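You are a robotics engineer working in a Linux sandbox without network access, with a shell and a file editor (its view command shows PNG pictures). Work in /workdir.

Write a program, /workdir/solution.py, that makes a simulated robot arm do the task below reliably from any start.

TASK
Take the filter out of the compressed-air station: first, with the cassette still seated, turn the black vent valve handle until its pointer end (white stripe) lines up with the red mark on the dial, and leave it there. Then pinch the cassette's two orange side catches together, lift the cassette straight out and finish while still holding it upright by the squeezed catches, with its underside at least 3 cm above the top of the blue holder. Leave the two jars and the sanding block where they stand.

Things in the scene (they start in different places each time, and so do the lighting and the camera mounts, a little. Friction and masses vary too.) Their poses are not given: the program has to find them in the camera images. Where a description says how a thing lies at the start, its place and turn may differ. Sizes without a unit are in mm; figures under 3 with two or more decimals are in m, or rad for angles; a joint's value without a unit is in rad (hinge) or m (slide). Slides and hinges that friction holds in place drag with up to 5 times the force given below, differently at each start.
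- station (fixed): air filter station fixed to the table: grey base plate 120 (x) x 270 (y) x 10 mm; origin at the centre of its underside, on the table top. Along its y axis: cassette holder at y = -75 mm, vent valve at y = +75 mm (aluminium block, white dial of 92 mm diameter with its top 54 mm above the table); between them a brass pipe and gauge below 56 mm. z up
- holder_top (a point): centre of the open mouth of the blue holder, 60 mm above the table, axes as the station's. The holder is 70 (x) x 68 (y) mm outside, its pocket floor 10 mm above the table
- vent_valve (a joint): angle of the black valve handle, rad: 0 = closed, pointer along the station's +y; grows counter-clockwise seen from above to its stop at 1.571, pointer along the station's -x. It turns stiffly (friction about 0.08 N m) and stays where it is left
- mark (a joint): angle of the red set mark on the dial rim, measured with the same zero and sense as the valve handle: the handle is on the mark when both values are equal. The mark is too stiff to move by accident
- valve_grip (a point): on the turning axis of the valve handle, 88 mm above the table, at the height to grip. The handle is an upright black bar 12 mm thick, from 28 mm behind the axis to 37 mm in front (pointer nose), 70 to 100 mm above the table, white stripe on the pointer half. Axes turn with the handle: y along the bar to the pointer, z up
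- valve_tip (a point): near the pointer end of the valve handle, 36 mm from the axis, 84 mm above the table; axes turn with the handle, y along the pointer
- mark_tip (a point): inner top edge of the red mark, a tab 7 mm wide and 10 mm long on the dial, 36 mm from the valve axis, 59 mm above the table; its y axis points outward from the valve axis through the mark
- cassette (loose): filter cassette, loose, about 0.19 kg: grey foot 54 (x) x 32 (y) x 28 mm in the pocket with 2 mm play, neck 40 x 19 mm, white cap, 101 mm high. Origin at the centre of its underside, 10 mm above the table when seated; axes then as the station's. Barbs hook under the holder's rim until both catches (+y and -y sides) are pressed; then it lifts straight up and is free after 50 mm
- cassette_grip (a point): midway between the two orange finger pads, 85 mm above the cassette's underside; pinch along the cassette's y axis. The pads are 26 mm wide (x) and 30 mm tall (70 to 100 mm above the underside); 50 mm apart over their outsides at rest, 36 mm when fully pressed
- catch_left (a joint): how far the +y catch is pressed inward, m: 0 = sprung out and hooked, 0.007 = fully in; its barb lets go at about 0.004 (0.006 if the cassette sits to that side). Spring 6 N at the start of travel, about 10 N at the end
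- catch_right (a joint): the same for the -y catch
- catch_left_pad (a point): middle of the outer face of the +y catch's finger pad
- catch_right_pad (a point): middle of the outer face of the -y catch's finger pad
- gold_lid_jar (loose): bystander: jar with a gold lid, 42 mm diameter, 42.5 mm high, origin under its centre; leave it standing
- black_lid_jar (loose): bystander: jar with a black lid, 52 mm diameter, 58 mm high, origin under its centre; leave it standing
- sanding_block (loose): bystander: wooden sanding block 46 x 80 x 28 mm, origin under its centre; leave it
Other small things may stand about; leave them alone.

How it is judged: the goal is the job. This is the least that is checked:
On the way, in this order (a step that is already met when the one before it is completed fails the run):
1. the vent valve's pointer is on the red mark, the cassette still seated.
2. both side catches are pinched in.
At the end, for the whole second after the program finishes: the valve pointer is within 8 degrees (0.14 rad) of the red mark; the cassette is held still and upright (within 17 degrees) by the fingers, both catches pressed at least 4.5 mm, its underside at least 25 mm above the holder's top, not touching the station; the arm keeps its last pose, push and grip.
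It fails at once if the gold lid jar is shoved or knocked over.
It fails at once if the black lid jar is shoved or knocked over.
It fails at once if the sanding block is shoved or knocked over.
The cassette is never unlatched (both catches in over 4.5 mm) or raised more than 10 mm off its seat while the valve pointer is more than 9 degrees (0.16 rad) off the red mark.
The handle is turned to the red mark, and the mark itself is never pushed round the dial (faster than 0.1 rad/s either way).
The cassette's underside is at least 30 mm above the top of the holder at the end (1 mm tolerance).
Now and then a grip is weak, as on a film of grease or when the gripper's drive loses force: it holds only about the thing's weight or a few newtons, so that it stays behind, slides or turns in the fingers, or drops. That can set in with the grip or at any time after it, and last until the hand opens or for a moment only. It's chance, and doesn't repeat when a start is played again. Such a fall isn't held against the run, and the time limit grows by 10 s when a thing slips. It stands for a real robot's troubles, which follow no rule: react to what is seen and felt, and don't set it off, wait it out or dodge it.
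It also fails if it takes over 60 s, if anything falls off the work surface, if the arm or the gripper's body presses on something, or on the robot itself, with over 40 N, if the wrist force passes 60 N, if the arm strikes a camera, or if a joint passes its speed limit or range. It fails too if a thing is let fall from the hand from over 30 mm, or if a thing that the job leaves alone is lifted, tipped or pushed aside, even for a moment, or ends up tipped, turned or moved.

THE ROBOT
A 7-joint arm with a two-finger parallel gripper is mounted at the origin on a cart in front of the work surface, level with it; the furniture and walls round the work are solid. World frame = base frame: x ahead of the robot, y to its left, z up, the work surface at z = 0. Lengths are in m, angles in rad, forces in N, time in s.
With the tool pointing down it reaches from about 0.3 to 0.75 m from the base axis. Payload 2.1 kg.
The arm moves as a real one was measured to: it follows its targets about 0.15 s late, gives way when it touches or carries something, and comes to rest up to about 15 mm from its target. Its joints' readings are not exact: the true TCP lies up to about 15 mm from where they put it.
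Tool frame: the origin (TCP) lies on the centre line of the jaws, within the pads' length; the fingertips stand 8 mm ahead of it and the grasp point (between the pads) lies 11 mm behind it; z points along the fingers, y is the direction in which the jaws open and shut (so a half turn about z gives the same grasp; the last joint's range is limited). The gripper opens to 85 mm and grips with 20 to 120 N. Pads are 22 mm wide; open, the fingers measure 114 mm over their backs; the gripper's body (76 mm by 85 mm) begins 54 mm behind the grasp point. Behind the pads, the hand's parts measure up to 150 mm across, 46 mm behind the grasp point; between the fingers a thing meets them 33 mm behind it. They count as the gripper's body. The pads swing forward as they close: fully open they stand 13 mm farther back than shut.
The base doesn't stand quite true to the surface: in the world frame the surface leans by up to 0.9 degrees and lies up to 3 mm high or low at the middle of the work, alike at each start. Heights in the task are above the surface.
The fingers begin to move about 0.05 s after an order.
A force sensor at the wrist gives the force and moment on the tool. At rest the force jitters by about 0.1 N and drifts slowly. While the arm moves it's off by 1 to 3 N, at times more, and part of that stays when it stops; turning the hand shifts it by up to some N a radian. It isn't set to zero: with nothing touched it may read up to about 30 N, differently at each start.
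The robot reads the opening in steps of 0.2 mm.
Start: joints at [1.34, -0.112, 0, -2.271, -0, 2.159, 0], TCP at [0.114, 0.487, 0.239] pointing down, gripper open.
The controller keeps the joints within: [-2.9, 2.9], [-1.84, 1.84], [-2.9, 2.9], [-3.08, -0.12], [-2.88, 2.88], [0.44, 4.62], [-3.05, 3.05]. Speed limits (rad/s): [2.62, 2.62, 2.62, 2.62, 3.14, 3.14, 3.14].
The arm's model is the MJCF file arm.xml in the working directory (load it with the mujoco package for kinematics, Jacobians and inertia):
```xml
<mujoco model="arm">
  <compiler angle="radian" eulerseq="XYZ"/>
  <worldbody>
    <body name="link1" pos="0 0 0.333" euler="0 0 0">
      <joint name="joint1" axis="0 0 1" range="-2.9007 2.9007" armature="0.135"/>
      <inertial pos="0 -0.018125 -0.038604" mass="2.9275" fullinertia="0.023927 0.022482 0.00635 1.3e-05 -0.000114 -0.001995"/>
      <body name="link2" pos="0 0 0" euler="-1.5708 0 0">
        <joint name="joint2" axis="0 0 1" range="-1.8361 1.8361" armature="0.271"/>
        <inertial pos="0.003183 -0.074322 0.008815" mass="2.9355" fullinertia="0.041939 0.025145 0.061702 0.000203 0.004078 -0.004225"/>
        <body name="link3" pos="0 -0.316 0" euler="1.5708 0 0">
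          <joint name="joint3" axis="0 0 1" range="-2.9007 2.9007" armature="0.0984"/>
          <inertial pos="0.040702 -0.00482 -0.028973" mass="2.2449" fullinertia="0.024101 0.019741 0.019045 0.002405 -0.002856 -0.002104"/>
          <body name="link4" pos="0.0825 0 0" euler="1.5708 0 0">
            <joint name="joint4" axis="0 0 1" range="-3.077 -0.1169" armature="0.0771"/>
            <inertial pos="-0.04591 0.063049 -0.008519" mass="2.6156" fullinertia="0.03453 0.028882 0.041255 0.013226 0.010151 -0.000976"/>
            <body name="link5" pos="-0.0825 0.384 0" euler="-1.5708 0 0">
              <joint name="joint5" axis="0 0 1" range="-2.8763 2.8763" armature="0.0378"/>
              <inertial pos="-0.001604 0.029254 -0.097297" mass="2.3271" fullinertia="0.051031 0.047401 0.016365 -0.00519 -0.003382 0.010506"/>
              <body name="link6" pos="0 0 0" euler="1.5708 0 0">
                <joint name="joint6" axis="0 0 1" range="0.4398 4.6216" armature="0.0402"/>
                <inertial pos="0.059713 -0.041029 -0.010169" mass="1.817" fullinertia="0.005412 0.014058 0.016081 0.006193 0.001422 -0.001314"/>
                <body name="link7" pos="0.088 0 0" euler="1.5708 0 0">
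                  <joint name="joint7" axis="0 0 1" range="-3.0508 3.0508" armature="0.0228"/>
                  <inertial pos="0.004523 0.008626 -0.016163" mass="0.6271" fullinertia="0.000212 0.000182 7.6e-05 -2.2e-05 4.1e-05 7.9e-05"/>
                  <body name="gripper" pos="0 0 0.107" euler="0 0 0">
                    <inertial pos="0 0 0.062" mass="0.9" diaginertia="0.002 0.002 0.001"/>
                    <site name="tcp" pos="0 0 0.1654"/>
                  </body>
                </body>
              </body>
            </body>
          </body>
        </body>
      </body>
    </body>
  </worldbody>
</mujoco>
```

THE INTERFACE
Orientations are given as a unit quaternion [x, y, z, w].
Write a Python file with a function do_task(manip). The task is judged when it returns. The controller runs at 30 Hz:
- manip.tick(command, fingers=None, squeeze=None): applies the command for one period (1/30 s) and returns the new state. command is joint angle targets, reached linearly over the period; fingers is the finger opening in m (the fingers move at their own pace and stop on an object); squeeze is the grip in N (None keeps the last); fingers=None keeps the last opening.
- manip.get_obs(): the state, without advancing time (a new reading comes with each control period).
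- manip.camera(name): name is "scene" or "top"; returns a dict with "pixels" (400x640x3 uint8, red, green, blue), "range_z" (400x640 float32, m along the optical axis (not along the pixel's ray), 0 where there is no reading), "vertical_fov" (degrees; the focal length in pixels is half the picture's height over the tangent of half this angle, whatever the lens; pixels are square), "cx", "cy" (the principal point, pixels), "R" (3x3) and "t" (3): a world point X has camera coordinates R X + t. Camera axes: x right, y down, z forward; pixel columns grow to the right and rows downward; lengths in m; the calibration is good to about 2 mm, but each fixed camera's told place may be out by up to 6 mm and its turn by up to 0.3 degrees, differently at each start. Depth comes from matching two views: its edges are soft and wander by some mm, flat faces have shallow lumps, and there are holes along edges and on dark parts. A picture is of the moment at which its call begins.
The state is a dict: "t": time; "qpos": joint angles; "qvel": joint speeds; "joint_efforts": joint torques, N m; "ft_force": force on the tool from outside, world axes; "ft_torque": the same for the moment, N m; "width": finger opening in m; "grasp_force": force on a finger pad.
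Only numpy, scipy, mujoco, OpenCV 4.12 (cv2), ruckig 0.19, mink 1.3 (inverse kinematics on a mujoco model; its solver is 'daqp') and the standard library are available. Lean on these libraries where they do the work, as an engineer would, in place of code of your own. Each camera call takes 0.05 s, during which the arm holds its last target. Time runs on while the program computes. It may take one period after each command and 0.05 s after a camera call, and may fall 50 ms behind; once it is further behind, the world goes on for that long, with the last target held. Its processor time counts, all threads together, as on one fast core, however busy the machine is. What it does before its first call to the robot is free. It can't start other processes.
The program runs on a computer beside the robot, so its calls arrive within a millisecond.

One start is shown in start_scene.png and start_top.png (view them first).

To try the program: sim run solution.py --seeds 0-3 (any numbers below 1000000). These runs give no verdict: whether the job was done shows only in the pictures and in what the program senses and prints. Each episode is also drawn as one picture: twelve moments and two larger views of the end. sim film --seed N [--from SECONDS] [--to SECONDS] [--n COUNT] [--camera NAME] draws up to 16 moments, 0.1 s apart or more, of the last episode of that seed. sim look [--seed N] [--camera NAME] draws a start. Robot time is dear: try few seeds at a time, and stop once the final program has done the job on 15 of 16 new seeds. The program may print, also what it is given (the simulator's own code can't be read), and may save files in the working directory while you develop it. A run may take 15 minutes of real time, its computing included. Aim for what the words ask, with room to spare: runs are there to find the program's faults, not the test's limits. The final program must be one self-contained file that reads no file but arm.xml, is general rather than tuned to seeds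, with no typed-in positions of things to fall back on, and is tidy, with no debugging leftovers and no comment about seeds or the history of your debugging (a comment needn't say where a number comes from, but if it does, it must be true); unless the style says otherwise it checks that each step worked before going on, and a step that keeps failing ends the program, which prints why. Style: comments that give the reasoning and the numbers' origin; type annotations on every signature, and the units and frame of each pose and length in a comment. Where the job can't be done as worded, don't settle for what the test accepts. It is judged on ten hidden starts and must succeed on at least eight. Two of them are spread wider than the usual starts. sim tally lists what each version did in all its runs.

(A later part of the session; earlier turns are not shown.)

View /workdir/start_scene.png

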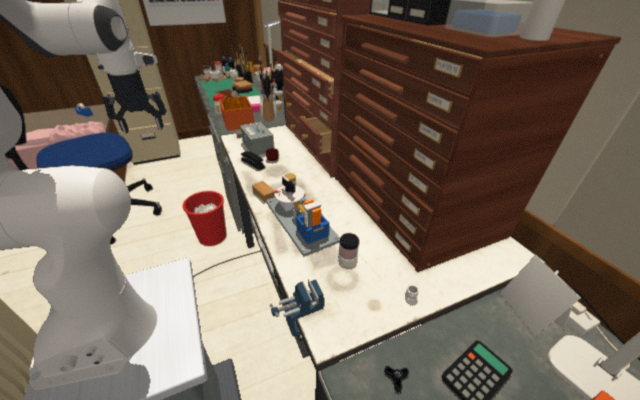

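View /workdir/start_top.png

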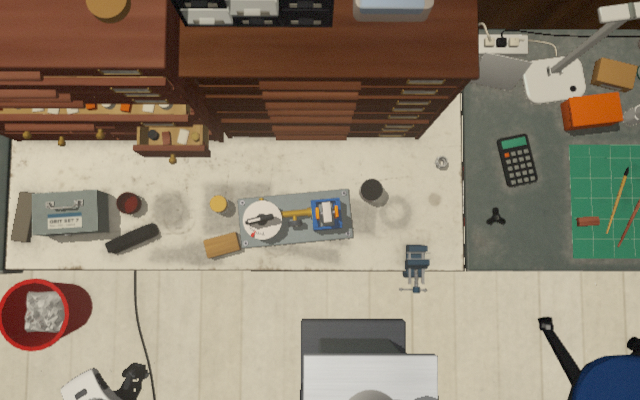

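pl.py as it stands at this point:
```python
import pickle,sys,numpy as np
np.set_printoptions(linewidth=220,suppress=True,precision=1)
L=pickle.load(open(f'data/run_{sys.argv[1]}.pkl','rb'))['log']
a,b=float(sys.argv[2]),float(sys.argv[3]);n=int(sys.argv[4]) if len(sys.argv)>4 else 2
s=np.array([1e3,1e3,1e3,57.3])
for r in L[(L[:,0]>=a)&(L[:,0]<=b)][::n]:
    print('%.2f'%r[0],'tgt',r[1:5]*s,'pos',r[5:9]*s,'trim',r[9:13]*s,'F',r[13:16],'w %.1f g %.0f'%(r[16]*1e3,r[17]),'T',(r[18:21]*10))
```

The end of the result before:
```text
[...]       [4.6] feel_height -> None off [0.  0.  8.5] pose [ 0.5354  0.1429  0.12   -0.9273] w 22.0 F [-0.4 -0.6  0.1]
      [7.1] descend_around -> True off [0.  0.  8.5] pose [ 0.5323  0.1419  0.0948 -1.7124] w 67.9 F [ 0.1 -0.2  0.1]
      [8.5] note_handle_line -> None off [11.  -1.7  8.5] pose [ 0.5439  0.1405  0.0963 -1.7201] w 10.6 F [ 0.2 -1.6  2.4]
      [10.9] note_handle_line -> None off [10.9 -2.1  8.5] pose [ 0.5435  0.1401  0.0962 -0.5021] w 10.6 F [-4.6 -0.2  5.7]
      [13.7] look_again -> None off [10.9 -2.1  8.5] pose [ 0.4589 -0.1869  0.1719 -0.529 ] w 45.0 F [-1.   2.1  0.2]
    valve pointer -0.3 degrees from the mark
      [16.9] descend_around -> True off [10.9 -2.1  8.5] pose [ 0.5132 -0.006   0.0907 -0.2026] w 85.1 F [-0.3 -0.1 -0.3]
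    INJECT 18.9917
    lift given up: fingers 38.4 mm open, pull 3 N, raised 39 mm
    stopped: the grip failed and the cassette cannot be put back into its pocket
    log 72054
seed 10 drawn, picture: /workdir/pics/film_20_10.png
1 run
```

```bash
cd /workdir; python pl.py 72054 18.9 26 3; sim film --seed 9 --from 19.5 --to 21.5 --n 9; sim film --seed 10 --from 18.9 --to 21.5 --n 9
```

View /workdir/pics/film_19_9.png

View /workdir/pics/film_20_10.png

```text
18.93 tgt [514.7  -8.5 140.3 -11.6] pos [514.8  -8.6 118.1 -11.9] trim [-0.7  0.   1.2  0.1] F [-3.6  0.9 -3.4] w 32.4 g 30 T [-6.1 12.9 -6. ]
19.02 tgt [514.7  -8.5 148.3 -11.6] pos [514.5  -8.6 127.8 -11.9] trim [-0.7  0.1  1.2  0.1] F [-2.6  1.3 -3.5] w 32.4 g 30 T [-6.3 12.  -5.7]
19.12 tgt [514.7  -8.6 133.7 -11.9] pos [514.4  -8.6 136.6 -11.9] trim [-0.6  0.1  0.   0. ] F [-2.8  1.1 -3.4] w 43.3 g 8 T [-6.8 10.  -5.9]
19.23 tgt [514.7  -8.6 133.7 -11.9] pos [515.6  -8.7 142.9 -11.9] trim [-0.6  0.1  0.   0. ] F [-0.7  0.1  1.3] w 55.7 g 0 T [-8.1  4.9 -5.6]
19.32 tgt [514.7  -8.6 133.7 -11.9] pos [513.3  -8.7 138.9 -11.9] trim [-0.7  0.2  0.   0. ] F [-0.7  0.3 -0.8] w 54.6 g 0 T [-9.8  5.2 -5.5]
19.43 tgt [514.7  -8.6 133.4 -11.9] pos [513.2  -9.2 136.9 -11.9] trim [-0.1  0.2 -0.3  0. ] F [-1.5 -3.1  7.6] w 40.4 g 9 T [-14.5  11.6  -5.2]
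19.52 tgt [514.7  -8.6 129.7 -11.9] pos [514.7  -9.9 138.3 -11.9] trim [ 0.1  0.5 -0.7  0. ] F [-2.7 -1.6  5.5] w 31.5 g 31 T [-9.2 12.  -5.6]
19.62 tgt [514.7  -8.6 138.5 -11.9] pos [514.6  -9.8 138.1 -11.9] trim [0.1 0.9 0.  0. ] F [-2.9 -3.  10.8] w 31.5 g 32 T [-13.2  13.9  -5.5]
19.73 tgt [514.7  -8.6 141.8 -11.9] pos [514.7  -9.7 138.4 -11.9] trim [ 0.2  1.3  0.  -0. ] F [-2.  -2.6  4.7] w 31.5 g 31 T [-13.2  12.2  -5.5]
19.82 tgt [514.7  -8.6 145.6 -11.9] pos [514.8  -9.6 138.5 -11.9] trim [ 0.1  1.6  0.  -0. ] F [-1.8 -2.3  2. ] w 31.5 g 31 T [-12.5  10.7  -5.7]
19.93 tgt [514.7  -8.6 146.2 -11.9] pos [514.8  -9.  138.6 -11.8] trim [ 0.1  1.9  0.  -0. ] F [-1.2 -1.8 -0.9] w 31.5 g 30 T [-9.7  8.5 -5.7]
20.02 tgt [514.7  -8.6 146.2 -11.9] pos [514.9  -8.5 138.7 -11.8] trim [ 0.   1.9  0.  -0.1] F [-1.3 -3.  -1.6] w 31.5 g 30 T [-14.    8.5  -5.9]
20.12 tgt [514.7  -8.6 146.2 -11.9] pos [514.9  -8.5 138.7 -11.8] trim [-0.   1.9  1.5 -0.1] F [-1.1 -2.5 -1.5] w 31.5 g 30 T [-14.6   8.5  -5.8]
20.23 tgt [514.7  -8.6 146.2 -11.9] pos [514.9  -8.5 138.8 -11.8] trim [-0.1  1.9  3.7 -0.1] F [-0.8 -2.6 -2.7] w 31.5 g 30 T [-14.1   7.7  -5.8]
20.32 tgt [514.7  -8.6 146.2 -11.9] pos [515.1  -8.5 139.1 -11.8] trim [-0.2  1.8  5.9 -0.2] F [-0.9 -2.4 -3.3] w 31.5 g 30 T [-14.4   8.4  -6.1]
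20.43 tgt [514.7  -8.6 146.2 -11.9] pos [515.2  -8.5 140.2 -11.8] trim [-0.3  1.8  7.9 -0.2] F [-1.5 -2.7 -3.2] w 31.5 g 30 T [-15.5   9.5  -6. ]
20.52 tgt [514.7  -8.6 146.2 -11.9] pos [515.   -8.5 142.1 -11.8] trim [-0.4  1.8  9.5 -0.2] F [-0.9 -3.3 -3. ] w 31.5 g 30 T [-16.6   9.2  -6. ]
20.62 tgt [514.7  -8.6 145.9 -11.9] pos [514.9  -8.6 144.5 -11.8] trim [-0.5  1.8 10.5 -0.2] F [ 0.1 -0.2 -0.2] w 31.5 g 30 T [-16.6   8.9  -6. ]
20.73 tgt [514.7  -8.6 142.1 -11.9] pos [514.8  -8.7 146.3 -11.8] trim [-0.6  1.8 10.5 -0.3] F [ 0.5 -0.2 -0.4] w 31.5 g 30 T [-17.1   8.9  -6. ]
20.82 tgt [514.7  -8.6 136.2 -11.9] pos [514.7  -8.7 146.6 -11.8] trim [-0.6  1.9 10.5 -0.3] F [ 0.3 -0.2  0.2] w 31.5 g 30 T [-17.   9.  -6.]
20.93 tgt [514.7  -8.6 130.2 -11.9] pos [514.4  -8.7 146.1 -11.8] trim [-0.6  1.9 10.5 -0.3] F [ 0.2 -0.1  1.5] w 31.5 g 30 T [-16.7   8.   -6. ]
21.02 tgt [514.7  -8.6 124.2 -11.9] pos [513.1  -8.7 143.1 -11.8] trim [-0.4  1.9 10.5 -0.3] F [1.4 1.7 1.7] w 31.5 g 30 T [-11.2   4.8  -5.6]
21.12 tgt [514.7  -8.6 118.2 -11.9] pos [511.4  -8.6 137.9 -11.8] trim [ 0.3  2.  10.5 -0.3] F [-5.1 -1.8 31.2] w 31.5 g 35 T [-21.5  23.6  -4.8]
21.23 tgt [514.7  -8.6 138.9 -11.8] pos [513.   -8.8 138.4 -11.8] trim [1.1 2.  0.  0. ] F [-0.6  0.4  7.6] w 31.5 g 31 T [-11.8  10.8  -5.2]
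21.32 tgt [514.7  -8.6 143.  -11.8] pos [513.4  -8.5 138.6 -11.8] trim [1.5 2.1 0.  0. ] F [1.3 1.7 2.7] w 31.5 g 31 T [-10.    5.3  -5.4]
21.43 tgt [514.7  -8.6 145.8 -11.8] pos [513.6  -8.5 138.8 -11.8] trim [ 1.9  2.   0.  -0. ] F [1.2 2.  0.2] w 31.5 g 30 T [-9.7  5.1 -5.5]
21.52 tgt [514.7  -8.6 145.9 -11.8] pos [514.4  -8.5 139.4 -11.8] trim [ 2.2  2.   0.  -0. ] F [1.3 1.5 0.1] w 31.5 g 30 T [-12.    6.3  -5.6]
21.62 tgt [514.7  -8.6 145.9 -11.8] pos [514.9  -8.5 139.8 -11.8] trim [ 2.2  2.   0.  -0. ] F [0.7 1.  0.5] w 31.5 g 30 T [-13.4   6.9  -5.6]
21.73 tgt [514.7  -8.6 145.9 -11.8] pos [514.9  -8.5 139.8 -11.8] trim [ 2.1  2.   1.8 -0. ] F [0.7 0.8 0.4] w 31.5 g 30 T [-13.6   7.2  -5.6]
21.82 tgt [514.7  -8.6 145.9 -11.8] pos [514.9  -8.5 139.8 -11.8] trim [ 2.   2.   3.6 -0. ] F [0.6 0.9 0.2] w 31.5 g 30 T [-13.5   7.   -5.6]
21.93 tgt [516.4  -8.6 145.9 -11.8] pos [515.4  -8.5 140.2 -11.8] trim [ 2.2  2.   5.4 -0. ] F [ 0.3  0.5 -0.4] w 31.5 g 30 T [-14.4   8.2  -5.7]
22.02 tgt [517.7  -8.6 145.9 -11.9] pos [516.4  -8.6 141.  -11.8] trim [ 2.2  2.   5.4 -0. ] F [-0.9  0.3 -0.7] w 31.5 g 30 T [-15.4  13.2  -5.9]
22.12 tgt [517.7  -8.6 145.9 -11.9] pos [516.5  -8.5 141.3 -11.8] trim [ 2.2  2.   5.4 -0. ] F [-1.2  0.3 -0.6] w 31.5 g 30 T [-15.4  13.7  -5.9]
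22.23 tgt [517.7  -8.6 145.9 -11.9] pos [516.5  -8.5 141.3 -11.8] trim [ 2.4  2.   5.9 -0. ] F [-1.1  0.4 -0.6] w 31.5 g 30 T [-15.5  13.7  -5.9]
22.32 tgt [517.7  -8.6 145.6 -11.9] pos [516.6  -8.6 141.4 -11.8] trim [ 2.7  2.   7.2 -0.1] F [-0.5 -0.2  0.1] w 31.5 g 30 T [-15.8  14.4  -6. ]
22.43 tgt [517.7  -8.6 141.8 -11.9] pos [516.9  -8.6 142.1 -11.8] trim [ 3.   2.   7.6 -0.1] F [-0.5 -0.1 -0.3] w 31.5 g 30 T [-16.4  15.3  -5.9]
22.52 tgt [517.7  -8.6 135.9 -11.9] pos [516.9  -8.6 142.3 -11.8] trim [ 3.2  2.   7.6 -0.1] F [-0.7 -0.2  0.6] w 31.5 g 30 T [-16.5  15.4  -5.9]
22.62 tgt [517.7  -8.6 129.9 -11.9] pos [516.7  -8.6 141.9 -11.8] trim [ 3.5  2.   7.6 -0.2] F [-1.1 -0.1  3.4] w 31.5 g 30 T [-16.3  16.1  -6. ]
22.73 tgt [517.7  -8.6 123.9 -11.9] pos [515.7  -8.5 139.1 -11.8] trim [ 3.9  2.   7.6 -0.2] F [1.4 0.7 2.2] w 31.5 g 30 T [-13.6   8.2  -5.8]
22.82 tgt [517.7  -8.6 138.5 -11.8] pos [516.   -8.8 138.4 -11.8] trim [4.5 2.  0.  0. ] F [-3.2  0.7 15.3] w 31.5 g 32 T [-12.8  21.1  -5.8]
22.93 tgt [517.7  -8.6 141.9 -11.8] pos [516.5  -8.8 138.9 -11.8] trim [4.9 2.1 0.  0. ] F [-1.7  1.1  6.5] w 31.5 g 31 T [-10.6  16.9  -6.2]
23.02 tgt [517.7  -8.6 145.7 -11.8] pos [516.7  -8.8 139.  -11.8] trim [5.3 2.2 0.  0. ] F [-1.4  1.2  4.5] w 31.5 g 31 T [-10.8  15.9  -6.4]
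23.12 tgt [517.7  -8.6 146.2 -11.8] pos [517.1  -8.8 139.4 -11.8] trim [5.5 2.3 0.  0. ] F [-0.9  1.3  1.6] w 31.5 g 30 T [-10.9  15.2  -6. ]
23.23 tgt [517.7  -8.6 146.2 -11.8] pos [517.1  -8.8 139.4 -11.8] trim [5.7 2.3 0.  0. ] F [-0.9  1.3  1.3] w 31.5 g 30 T [-11.4  15.5  -6. ]
23.32 tgt [517.7  -8.6 146.2 -11.8] pos [517.1  -8.8 139.4 -11.8] trim [5.8 2.4 1.4 0. ] F [-1.   1.2  1.3] w 31.5 g 30 T [-11.4  15.4  -6. ]
23.43 tgt [517.7  -8.6 146.2 -11.8] pos [517.3  -8.8 139.5 -11.8] trim [6.  2.5 3.4 0. ] F [-0.9  1.2  0.4] w 31.5 g 30 T [-11.6  15.7  -5.9]
23.52 tgt [516.7  -8.6 146.2 -11.8] pos [517.7  -8.8 139.8 -11.8] trim [6.  2.5 5.4 0. ] F [-1.6  1.1 -0. ] w 31.5 g 30 T [-12.1  17.3  -6. ]
23.62 tgt [513.2  -8.6 146.2 -11.8] pos [517.6  -8.8 140.  -11.8] trim [6.  2.5 5.4 0. ] F [-1.   1.1  0.2] w 31.5 g 30 T [-12.   16.6  -5.9]
23.73 tgt [511.7  -8.6 146.2 -11.9] pos [517.3  -8.8 139.9 -11.8] trim [6.  2.5 5.4 0. ] F [-0.5  1.2 -0.2] w 31.5 g 30 T [-12.   15.2  -5.8]
23.82 tgt [511.7  -8.6 146.2 -11.9] pos [517.2  -8.7 140.3 -11.8] trim [6.  2.5 5.4 0. ] F [-0.5  1.  -0.2] w 31.5 g 30 T [-12.6  14.6  -5.9]
23.93 tgt [511.7  -8.6 146.2 -11.9] pos [517.2  -8.8 140.8 -11.8] trim [5.4 2.6 6.  0. ] F [-0.4  1.   0. ] w 31.5 g 30 T [-12.9  14.6  -5.9]
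24.02 tgt [511.7  -8.6 145.9 -11.9] pos [516.7  -8.8 141.  -11.8] trim [3.8 2.6 7.5 0. ] F [ 1.  -0.1 -0.2] w 31.5 g 30 T [-12.6  11.2  -5.8]
24.12 tgt [511.7  -8.6 142.2 -11.9] pos [515.4  -8.7 142.3 -11.8] trim [ 2.4  2.7  7.9 -0. ] F [ 2.4 -0.2  0.3] w 31.5 g 30 T [-13.3   6.7  -5.6]
24.23 tgt [511.7  -8.6 136.2 -11.9] pos [514.7  -8.7 144.1 -11.8] trim [ 1.3  2.7  7.9 -0. ] F [ 2.9 -0.3  1.3] w 31.5 g 30 T [-14.2   4.8  -5.7]
24.32 tgt [511.7  -8.6 130.2 -11.9] pos [512.5  -8.6 142.6 -11.8] trim [ 0.6  2.8  7.9 -0.1] F [3.4 0.  2. ] w 31.5 g 30 T [-8.6  4.2 -5.3]
24.43 tgt [511.7  -8.6 124.2 -11.9] pos [510.3  -8.  139.7 -11.7] trim [ 0.7  2.7  7.9 -0.1] F [4.8 0.7 2.3] w 31.5 g 30 T [-10.2  -3.1  -5.9]
24.52 tgt [511.7  -8.6 138.2 -11.7] pos [511.6  -8.2 138.3 -11.7] trim [1.  2.6 0.  0. ] F [ 1.4 -0.6 10.2] w 31.5 g 32 T [-11.1   9.7  -5.2]
24.62 tgt [511.7  -8.6 140.3 -11.7] pos [511.7  -8.2 138.4 -11.7] trim [1.1 2.4 0.  0. ] F [1.8 0.3 7.5] w 31.5 g 31 T [-10.8   8.7  -5.4]
24.73 tgt [511.7  -8.6 144.6 -11.7] pos [511.7  -8.2 138.5 -11.7] trim [1.1 2.3 0.  0. ] F [1.7 0.4 5.9] w 31.5 g 31 T [-10.3   8.3  -5.4]
24.82 tgt [511.7  -8.6 146.2 -11.7] pos [511.8  -8.2 138.7 -11.7] trim [1.1 2.2 0.  0. ] F [2.5 0.7 2.4] w 31.5 g 30 T [-9.2  6.  -5.5]
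24.93 tgt [511.7  -8.6 146.2 -11.7] pos [511.8  -8.1 138.7 -11.7] trim [1.1 2.1 0.  0. ] F [2.7 1.1 1.6] w 31.5 g 30 T [-9.2  5.2 -5.5]
25.02 tgt [511.7  -8.6 146.2 -11.7] pos [511.8  -8.2 138.7 -11.7] trim [1.  2.  0.7 0. ] F [2.7 0.8 1.5] w 31.5 g 30 T [-8.9  5.2 -5.5]
25.12 tgt [511.7  -8.6 146.2 -11.7] pos [511.8  -8.2 138.8 -11.7] trim [1.  1.8 3.  0. ] F [2.7 1.1 0.9] w 31.5 g 30 T [-9.3  5.  -5.5]
25.23 tgt [512.   -8.3 146.2 -11.7] pos [512.3  -8.2 139.6 -11.7] trim [0.9 1.7 5.1 0. ] F [2.5 0.4 0.8] w 31.5 g 30 T [-10.9   5.6  -5.6]
25.32 tgt [514.1  -6.2 146.2 -11.8] pos [513.1  -8.2 141.2 -11.7] trim [1.1 1.9 6.4 0. ] F [ 2.4 -1.   0.4] w 31.5 g 30 T [-14.1   6.8  -5.7]
25.43 tgt [514.7  -5.6 146.2 -11.9] pos [514.4  -8.2 143.1 -11.7] trim [1.1 1.9 6.4 0. ] F [ 1.9 -1.9  0.6] w 31.5 g 30 T [-19.2   9.   -5.9]
25.52 tgt [514.7  -5.6 146.2 -11.9] pos [515.   -8.2 143.7 -11.7] trim [1.1 1.9 6.4 0. ] F [ 1.4 -2.2  0.7] w 31.5 g 30 T [-21.1  10.4  -6. ]
25.62 tgt [514.7  -5.6 146.2 -11.9] pos [515.   -8.2 143.7 -11.7] trim [ 1.   2.5  6.9 -0. ] F [ 1.4 -2.3  0.2] w 31.5 g 30 T [-21.1  10.2  -6. ]
25.73 tgt [514.7  -5.6 145.2 -11.9] pos [515.   -7.8 143.7 -11.7] trim [ 0.9  3.2  7.5 -0.1] F [-0.8 -1.6  1.2] w 31.5 g 30 T [-26.1  11.5  -6.1]
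25.82 tgt [514.7  -5.6 140.2 -11.9] pos [515.   -7.7 143.7 -11.6] trim [ 0.8  3.9  7.5 -0.1] F [-0.3 -1.9  0.1] w 31.5 g 30 T [-26.6  10.7  -6.2]
25.93 tgt [514.7  -5.6 134.2 -11.9] pos [515.   -7.7 143.7 -11.6] trim [ 0.7  4.5  7.5 -0.2] F [-0.6 -2.2  1.5] w 31.5 g 30 T [-27.6  11.5  -6.2]
picture: /workdir/pics/part_1_9.png
picture: /workdir/pics/part_2_10.png
```

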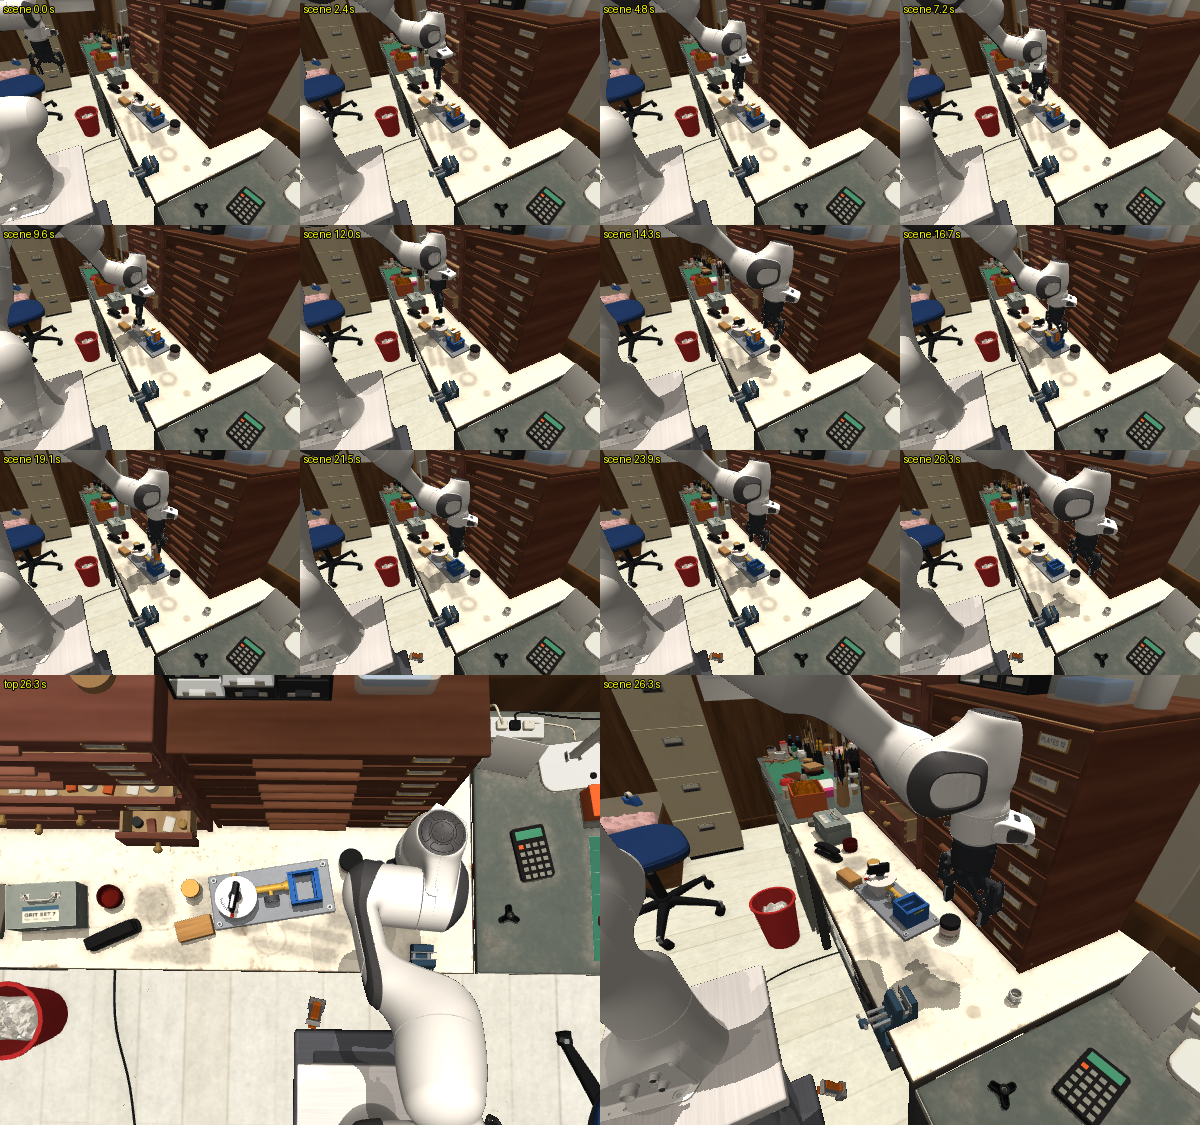

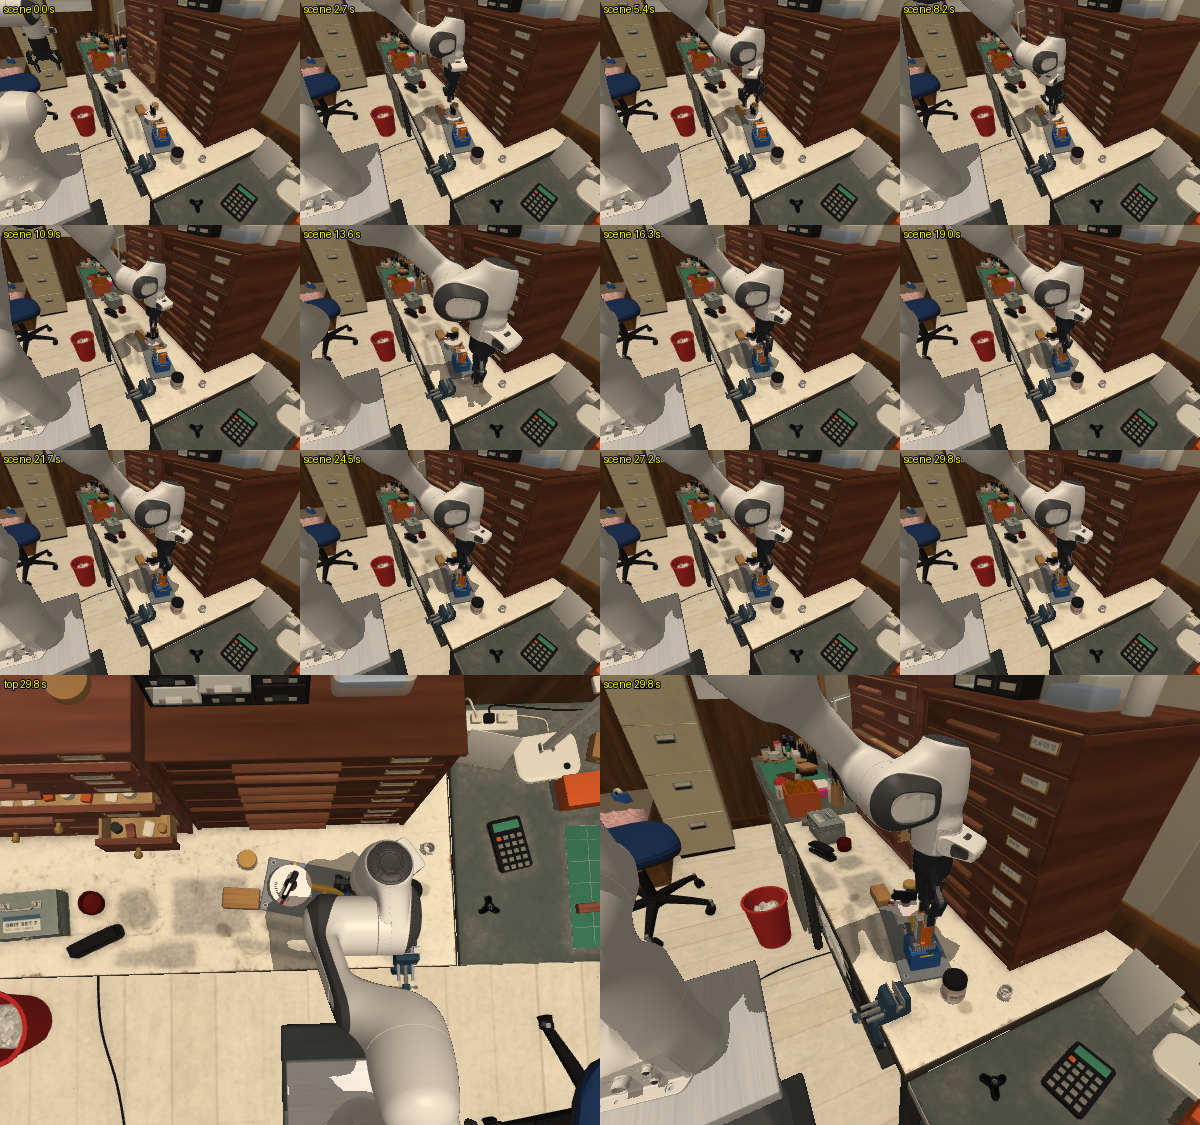

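View /workdir/pics/part_2_10.png

View /workdir/pics/part_1_9.png

```bash
cd /workdir; python pl.py 54457 18.7 20.6 2; python pl.py 69651 27.2 29.4 3
```

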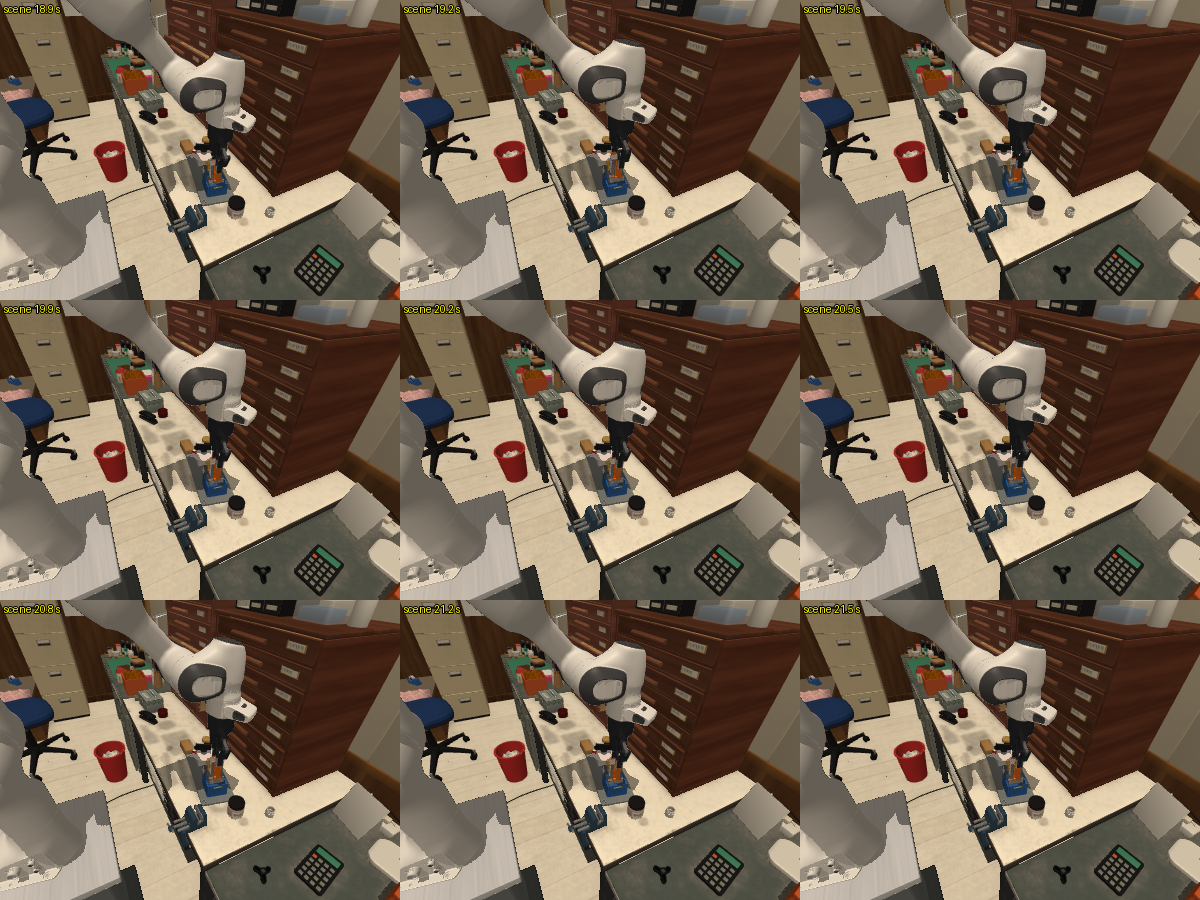

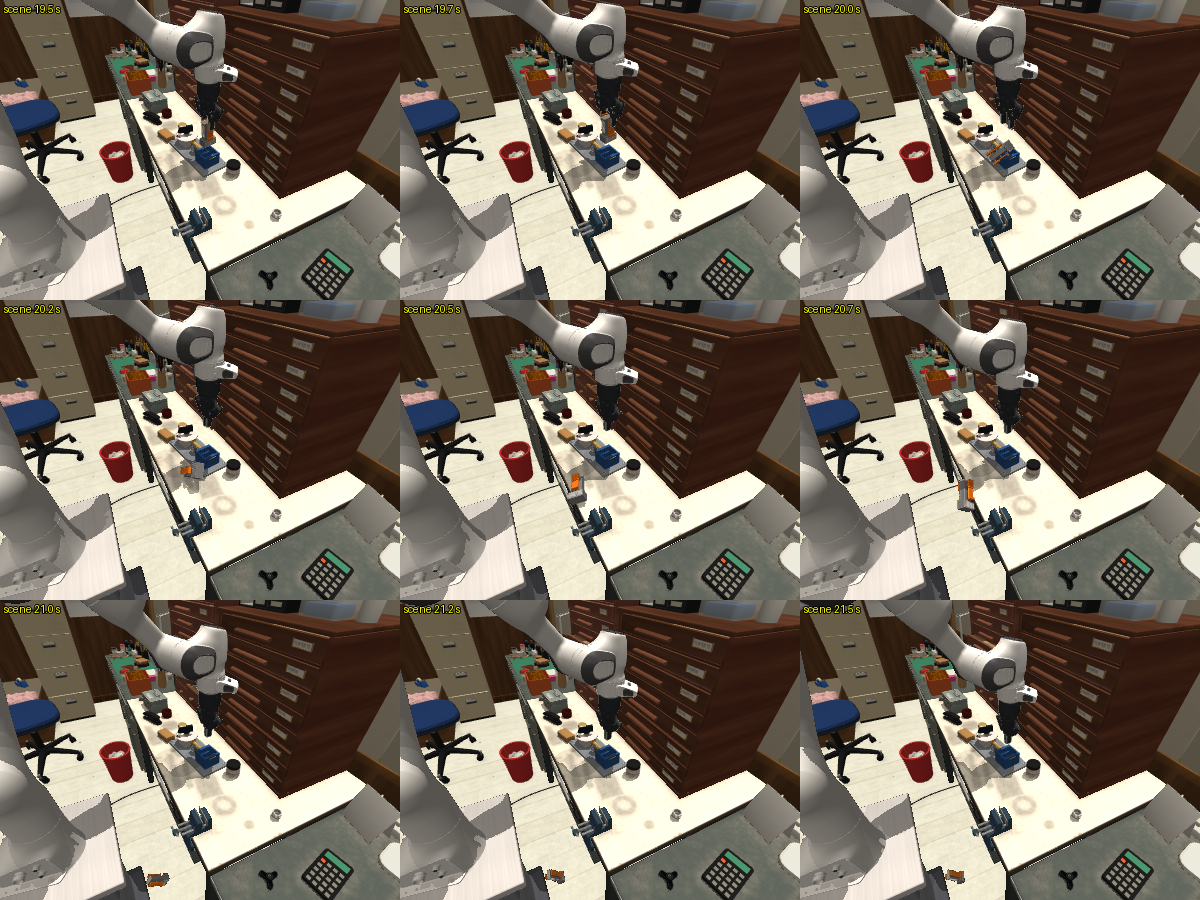

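```text
18.72 tgt [545.1 149.6 138.7   9.7] pos [545.8 149.7 116.    9.6] trim [-0.8 -0.2  1.7  0.4] F [-2.9 -0.7 -4.7] w 32.4 g 30 T [-1.5  5.7  1.8]
18.78 tgt [545.1 149.6 144.1   9.7] pos [545.5 149.6 122.6   9.6] trim [-1.  -0.2  1.7  0.4] F [-2.9 -1.  -4.5] w 32.4 g 30 T [-1.6  5.   1.8]
18.85 tgt [545.1 149.6 149.4   9.7] pos [545.3 149.5 129.    9.6] trim [-1.  -0.2  1.7  0.4] F [-3.3  0.6 -4.3] w 32.4 g 30 T [-1.4  4.2  1.9]
18.92 tgt [545.1 149.6 154.7   9.7] pos [545.1 149.5 134.9   9.6] trim [-1.1 -0.2  1.7  0.4] F [-2.6  1.  -4.3] w 32.4 g 30 T [-1.2  3.5  1.9]
18.98 tgt [545.1 149.6 160.1   9.7] pos [544.9 149.4 140.4   9.6] trim [-1.  -0.2  1.7  0.4] F [-2.5 -0.  -4.3] w 32.4 g 30 T [-1.4  3.1  1.9]
19.05 tgt [545.1 149.6 165.4   9.7] pos [544.8 149.4 145.7   9.6] trim [-1.  -0.2  1.7  0.4] F [-2.4 -0.3 -4. ] w 32.4 g 30 T [-1.3  3.   1.9]
19.12 tgt [545.1 149.6 170.7   9.7] pos [546.2 149.8 151.4   9.6] trim [-1.  -0.1  1.7  0.4] F [-1.3 -0.2 -4.3] w 32.4 g 30 T [ 0.1 -2.5  2.1]
19.18 tgt [545.1 149.6 176.1   9.7] pos [548.  150.2 157.4   9.6] trim [-1.3 -0.2  1.7  0.4] F [-1.6 -0.5 -3.2] w 32.4 g 30 T [-0.4 -3.1  2. ]
19.25 tgt [545.1 149.6 181.4   9.7] pos [548.7 150.4 163.    9.6] trim [-1.9 -0.3  1.7  0.4] F [-0.8 -0.4 -4.4] w 32.4 g 30 T [-0.3 -3.3  2.1]
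19.32 tgt [545.1 149.6 186.7   9.7] pos [548.  150.2 168.    9.6] trim [-2.6 -0.5  1.7  0.5] F [-0.2  0.4 -3.6] w 32.4 g 30 T [-0.1 -3.   2.1]
19.38 tgt [545.1 149.6 192.1   9.7] pos [546.5 149.8 173.    9.7] trim [-3.1 -0.6  1.7  0.5] F [-0.9 -0.4 -4. ] w 32.4 g 30 T [-0.4 -2.5  2.1]
19.45 tgt [545.1 149.6 197.4   9.7] pos [545.2 149.5 178.2   9.7] trim [-3.3 -0.6  1.7  0.5] F [-0.7  0.5 -3.8] w 32.4 g 30 T [-0.3 -2.1  2.1]
19.52 tgt [545.1 149.6 202.3   9.7] pos [544.6 149.4 183.9   9.7] trim [-3.3 -0.6  1.7  0.5] F [-0.6 -0.  -4.4] w 32.4 g 30 T [-0.4 -2.1  2.1]
19.58 tgt [545.1 149.6 205.4   9.7] pos [544.9 149.5 189.8   9.7] trim [-3.2 -0.6  1.7  0.5] F [-1.1 -0.7 -4.1] w 32.4 g 30 T [-0.3 -2.1  2.2]
19.65 tgt [545.1 149.6 206.1   9.7] pos [545.6 149.7 195.3   9.7] trim [-3.2 -0.6  1.7  0.5] F [-0.9 -0.4 -3.1] w 38.4 g 9 T [-0.3 -2.4  2.1]
19.72 tgt [545.2 149.6 195.3   9.6] pos [546.2 149.9 199.5   9.7] trim [-3.3 -0.6  0.  -0. ] F [-0.6  0.3 -2.8] w 48.2 g 6 T [-0.3 -2.8  2.2]
19.78 tgt [545.2 149.6 195.3   9.6] pos [546.2 149.8 200.5   9.7] trim [-3.5 -0.6  0.  -0. ] F [0.2 0.6 0. ] w 55.7 g 0 T [-0.1 -3.5  2.1]
19.85 tgt [545.2 149.6 195.3   9.6] pos [544.6 149.4 198.2   9.7] trim [-3.6 -0.7  0.  -0. ] F [-0.7  0.7 -1.5] w 56.0 g 0 T [-0.4 -2.5  2.1]
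19.92 tgt [545.2 149.6 195.3   9.6] pos [543.  149.  195.3   9.7] trim [-3.4 -0.6  0.  -0. ] F [-1.3 -0.6 -2.2] w 50.2 g 0 T [-0.4 -2.4  2.2]
19.98 tgt [545.2 149.6 195.3   9.6] pos [542.5 148.8 193.6   9.7] trim [-3.  -0.5  0.1 -0. ] F [0.4 0.5 0.6] w 40.2 g 0 T [-0.3 -2.6  2.1]
20.05 tgt [545.2 149.6 194.3   9.6] pos [542.3 148.8 192.9   9.7] trim [-2.4 -0.3  0.3 -0. ] F [0.9 0.6 0.2] w 30.3 g 0 T [-0.3 -2.8  2.1]
20.12 tgt [545.2 149.6 191.3   9.6] pos [542.3 148.8 192.8   9.7] trim [-1.9 -0.2  0.3 -0. ] F [0.7 0.3 0.5] w 20.2 g 0 T [-0.3 -2.6  2.1]
20.18 tgt [545.2 149.6 187.3   9.6] pos [542.3 148.8 192.7   9.7] trim [-1.3 -0.   0.3 -0. ] F [1.  0.4 1.1] w 10.3 g 0 T [-0.3 -2.9  2. ]
20.25 tgt [545.2 149.6 183.3   9.6] pos [542.1 148.7 191.7   9.7] trim [-0.7  0.2  0.3 -0. ] F [0.5 0.1 1.3] w 0.9 g 0 T [-0.3 -2.8  2.1]
20.32 tgt [545.2 149.6 179.3   9.6] pos [541.4 148.6 189.1   9.7] trim [-0.1  0.3  0.3 -0.1] F [0.9 0.5 1.2] w 0.0 g 0 T [-0.2 -2.9  2.1]
20.38 tgt [545.2 149.6 175.3   9.6] pos [540.8 148.4 185.2   9.7] trim [ 0.7  0.6  0.3 -0.1] F [0.4 0.6 1.1] w 0.0 g 0 T [-0.2 -2.6  2.1]
20.45 tgt [545.2 149.6 171.3   9.6] pos [541.1 148.5 180.7   9.7] trim [ 1.6  0.8  0.3 -0.1] F [1.1 0.1 1.3] w 0.0 g 0 T [-0.1 -2.7  2.2]
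20.52 tgt [545.2 149.6 167.3   9.6] pos [542.1 148.8 175.9   9.7] trim [ 2.3  1.   0.3 -0.1] F [ 1.2 -0.7  0.6] w 0.0 g 0 T [-0.2 -3.   2.2]
20.58 tgt [545.2 149.6 163.3   9.6] pos [543.2 149.1 171.2   9.7] trim [ 2.9  1.1  0.3 -0.1] F [0.8 0.7 0.9] w 0.0 g 0 T [-0.2 -3.   2.1]
27.20 tgt [469.7  74.7 180.9 -10.7] pos [473.4  75.2 161.6 -10.7] trim [-1.7 -0.3  1.   0.6] F [ 0.2 -0.  -3.4] w 32.4 g 30 T [ 1.8  0.2 -0.8]
27.30 tgt [469.7  74.7 188.9 -10.7] pos [471.5  74.9 168.9 -10.7] trim [-2.7 -0.4  1.   0.6] F [ 0.3  0.6 -4.2] w 32.4 g 30 T [ 1.9  0.8 -0.8]
27.40 tgt [469.7  74.7 196.9 -10.7] pos [469.3  74.5 176.6 -10.7] trim [-3.  -0.4  1.   0.6] F [-0.8 -0.  -3.1] w 38.4 g 9 T [ 1.6  1.6 -0.7]
27.50 tgt [469.7  74.7 176.6 -10.7] pos [469.1  74.4 185.  -10.7] trim [-2.8 -0.3  0.  -0. ] F [-0.1  0.8  0.6] w 47.0 g 7 T [ 1.5  1.1 -0.7]
27.60 tgt [469.7  74.7 176.6 -10.7] pos [467.6  74.2 182.8 -10.7] trim [-2.6 -0.2  0.  -0. ] F [-0.9 -0.2 -2.8] w 47.0 g 7 T [ 1.8  1.8 -0.8]
27.70 tgt [469.7  74.7 176.6 -10.7] pos [464.5  73.7 175.5 -10.7] trim [-1.6  0.   0.  -0. ] F [ 1.3 -0.7 -0.1] w 47.0 g 7 T [ 1.8 -0.4 -0.8]
27.80 tgt [469.7  74.7 174.3 -10.7] pos [463.7  73.6 171.2 -10.7] trim [ 0.1  0.3  0.3 -0. ] F [ 1.  -0.2 -1. ] w 47.0 g 7 T [ 1.8  1.2 -0.9]
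27.90 tgt [469.7  74.7 168.6 -10.7] pos [466.6  74.1 171.1 -10.7] trim [ 1.7  0.6  0.3 -0. ] F [ 1.  -0.7  0.5] w 47.0 g 7 T [ 1.9  0.2 -0.8]
28.00 tgt [469.7  74.7 162.6 -10.7] pos [468.8  74.4 169.8 -10.7] trim [ 2.3  0.8  0.3 -0. ] F [ 1.4 -0.5  1.1] w 47.0 g 7 T [ 2.  -0.3 -0.8]
28.10 tgt [469.7  74.7 156.6 -10.7] pos [468.7  74.4 165.  -10.7] trim [ 2.6  0.9  0.3 -0. ] F [ 0.7 -1.2  0.4] w 47.0 g 7 T [ 1.9  0.3 -0.9]
28.20 tgt [469.7  74.7 150.6 -10.7] pos [468.6  74.4 158.4 -10.7] trim [ 2.9  1.   0.3 -0. ] F [ 1.5 -1.5  0.2] w 47.0 g 7 T [ 1.9  0.4 -0.8]
28.30 tgt [469.7  74.7 144.6 -10.7] pos [468.8  74.5 151.5 -10.7] trim [ 3.3  1.   0.3 -0. ] F [ 0.9 -0.8 -0.2] w 47.0 g 7 T [ 1.9  0.3 -0.9]
28.40 tgt [469.7  74.7 138.6 -10.7] pos [469.3  74.6 145.1 -10.7] trim [ 3.5  1.1  0.3 -0. ] F [ 1.4 -0.3 -0.2] w 47.0 g 7 T [ 2.   0.2 -0.9]
28.50 tgt [469.7  74.7 132.6 -10.7] pos [469.5  74.6 139.1 -10.7] trim [ 3.6  1.1  0.3 -0. ] F [ 1.2 -0.2 -0.4] w 47.0 g 7 T [ 1.9  0.2 -0.8]
28.60 tgt [469.7  74.7 126.6 -10.7] pos [469.3  74.6 133.2 -10.7] trim [ 3.6  1.1  0.3 -0. ] F [ 1.4 -0.5  0.1] w 47.0 g 7 T [ 1.9  0.3 -0.8]
28.70 tgt [469.7  74.7 120.6 -10.7] pos [469.1  74.6 127.4 -10.7] trim [ 3.8  1.2  0.3 -0. ] F [ 0.9 -0.9  0. ] w 47.0 g 7 T [ 1.8  0.3 -0.9]
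28.80 tgt [469.7  74.7 114.6 -10.7] pos [469.2  74.7 121.6 -10.7] trim [ 3.9  1.2  0.3 -0. ] F [ 0.7 -1.3  0.6] w 47.0 g 7 T [ 1.9  0.3 -0.8]
28.90 tgt [469.7  74.7 108.6 -10.7] pos [469.5  74.7 115.8 -10.7] trim [ 4.1  1.2  0.3 -0. ] F [ 2.  -1.  -0.2] w 47.0 g 7 T [ 1.9  0.3 -0.8]
29.00 tgt [469.7  74.7 102.6 -10.7] pos [470.2  74.7 110.8 -10.7] trim [ 4.1  1.2  0.3 -0.1] F [-0.7 -2.3 13.3] w 47.0 g 6 T [-2.   8.8 -0.3]
29.10 tgt [469.7  74.7 110.7 -10.7] pos [470.5  74.6 110.6 -10.7] trim [3.9 1.2 0.  0. ] F [ 1.6 -1.3  3.7] w 48.5 g 6 T [-0.7  0.8 -0.9]
29.20 tgt [469.7  74.7 110.7 -10.7] pos [470.1  74.7 108.9 -10.7] trim [ 3.7  1.2  0.  -0. ] F [ 0.8 -0.3  2. ] w 62.6 g 0 T [ 1.6  0.6 -0.8]
29.30 tgt [469.7  74.7 110.7 -10.7] pos [470.2  74.7 108.9 -10.7] trim [ 3.6  1.2  0.  -0. ] F [ 1.2 -0.5  2.3] w 76.5 g 0 T [ 1.8  0.7 -0.8]
29.40 tgt [469.7  74.7 110.8 -10.7] pos [470.4  74.8 108.9 -10.7] trim [ 3.4  1.2  0.4 -0. ] F [ 1.2 -0.8  2.3] w 84.9 g 0 T [ 1.8  0.5 -0.8]
```

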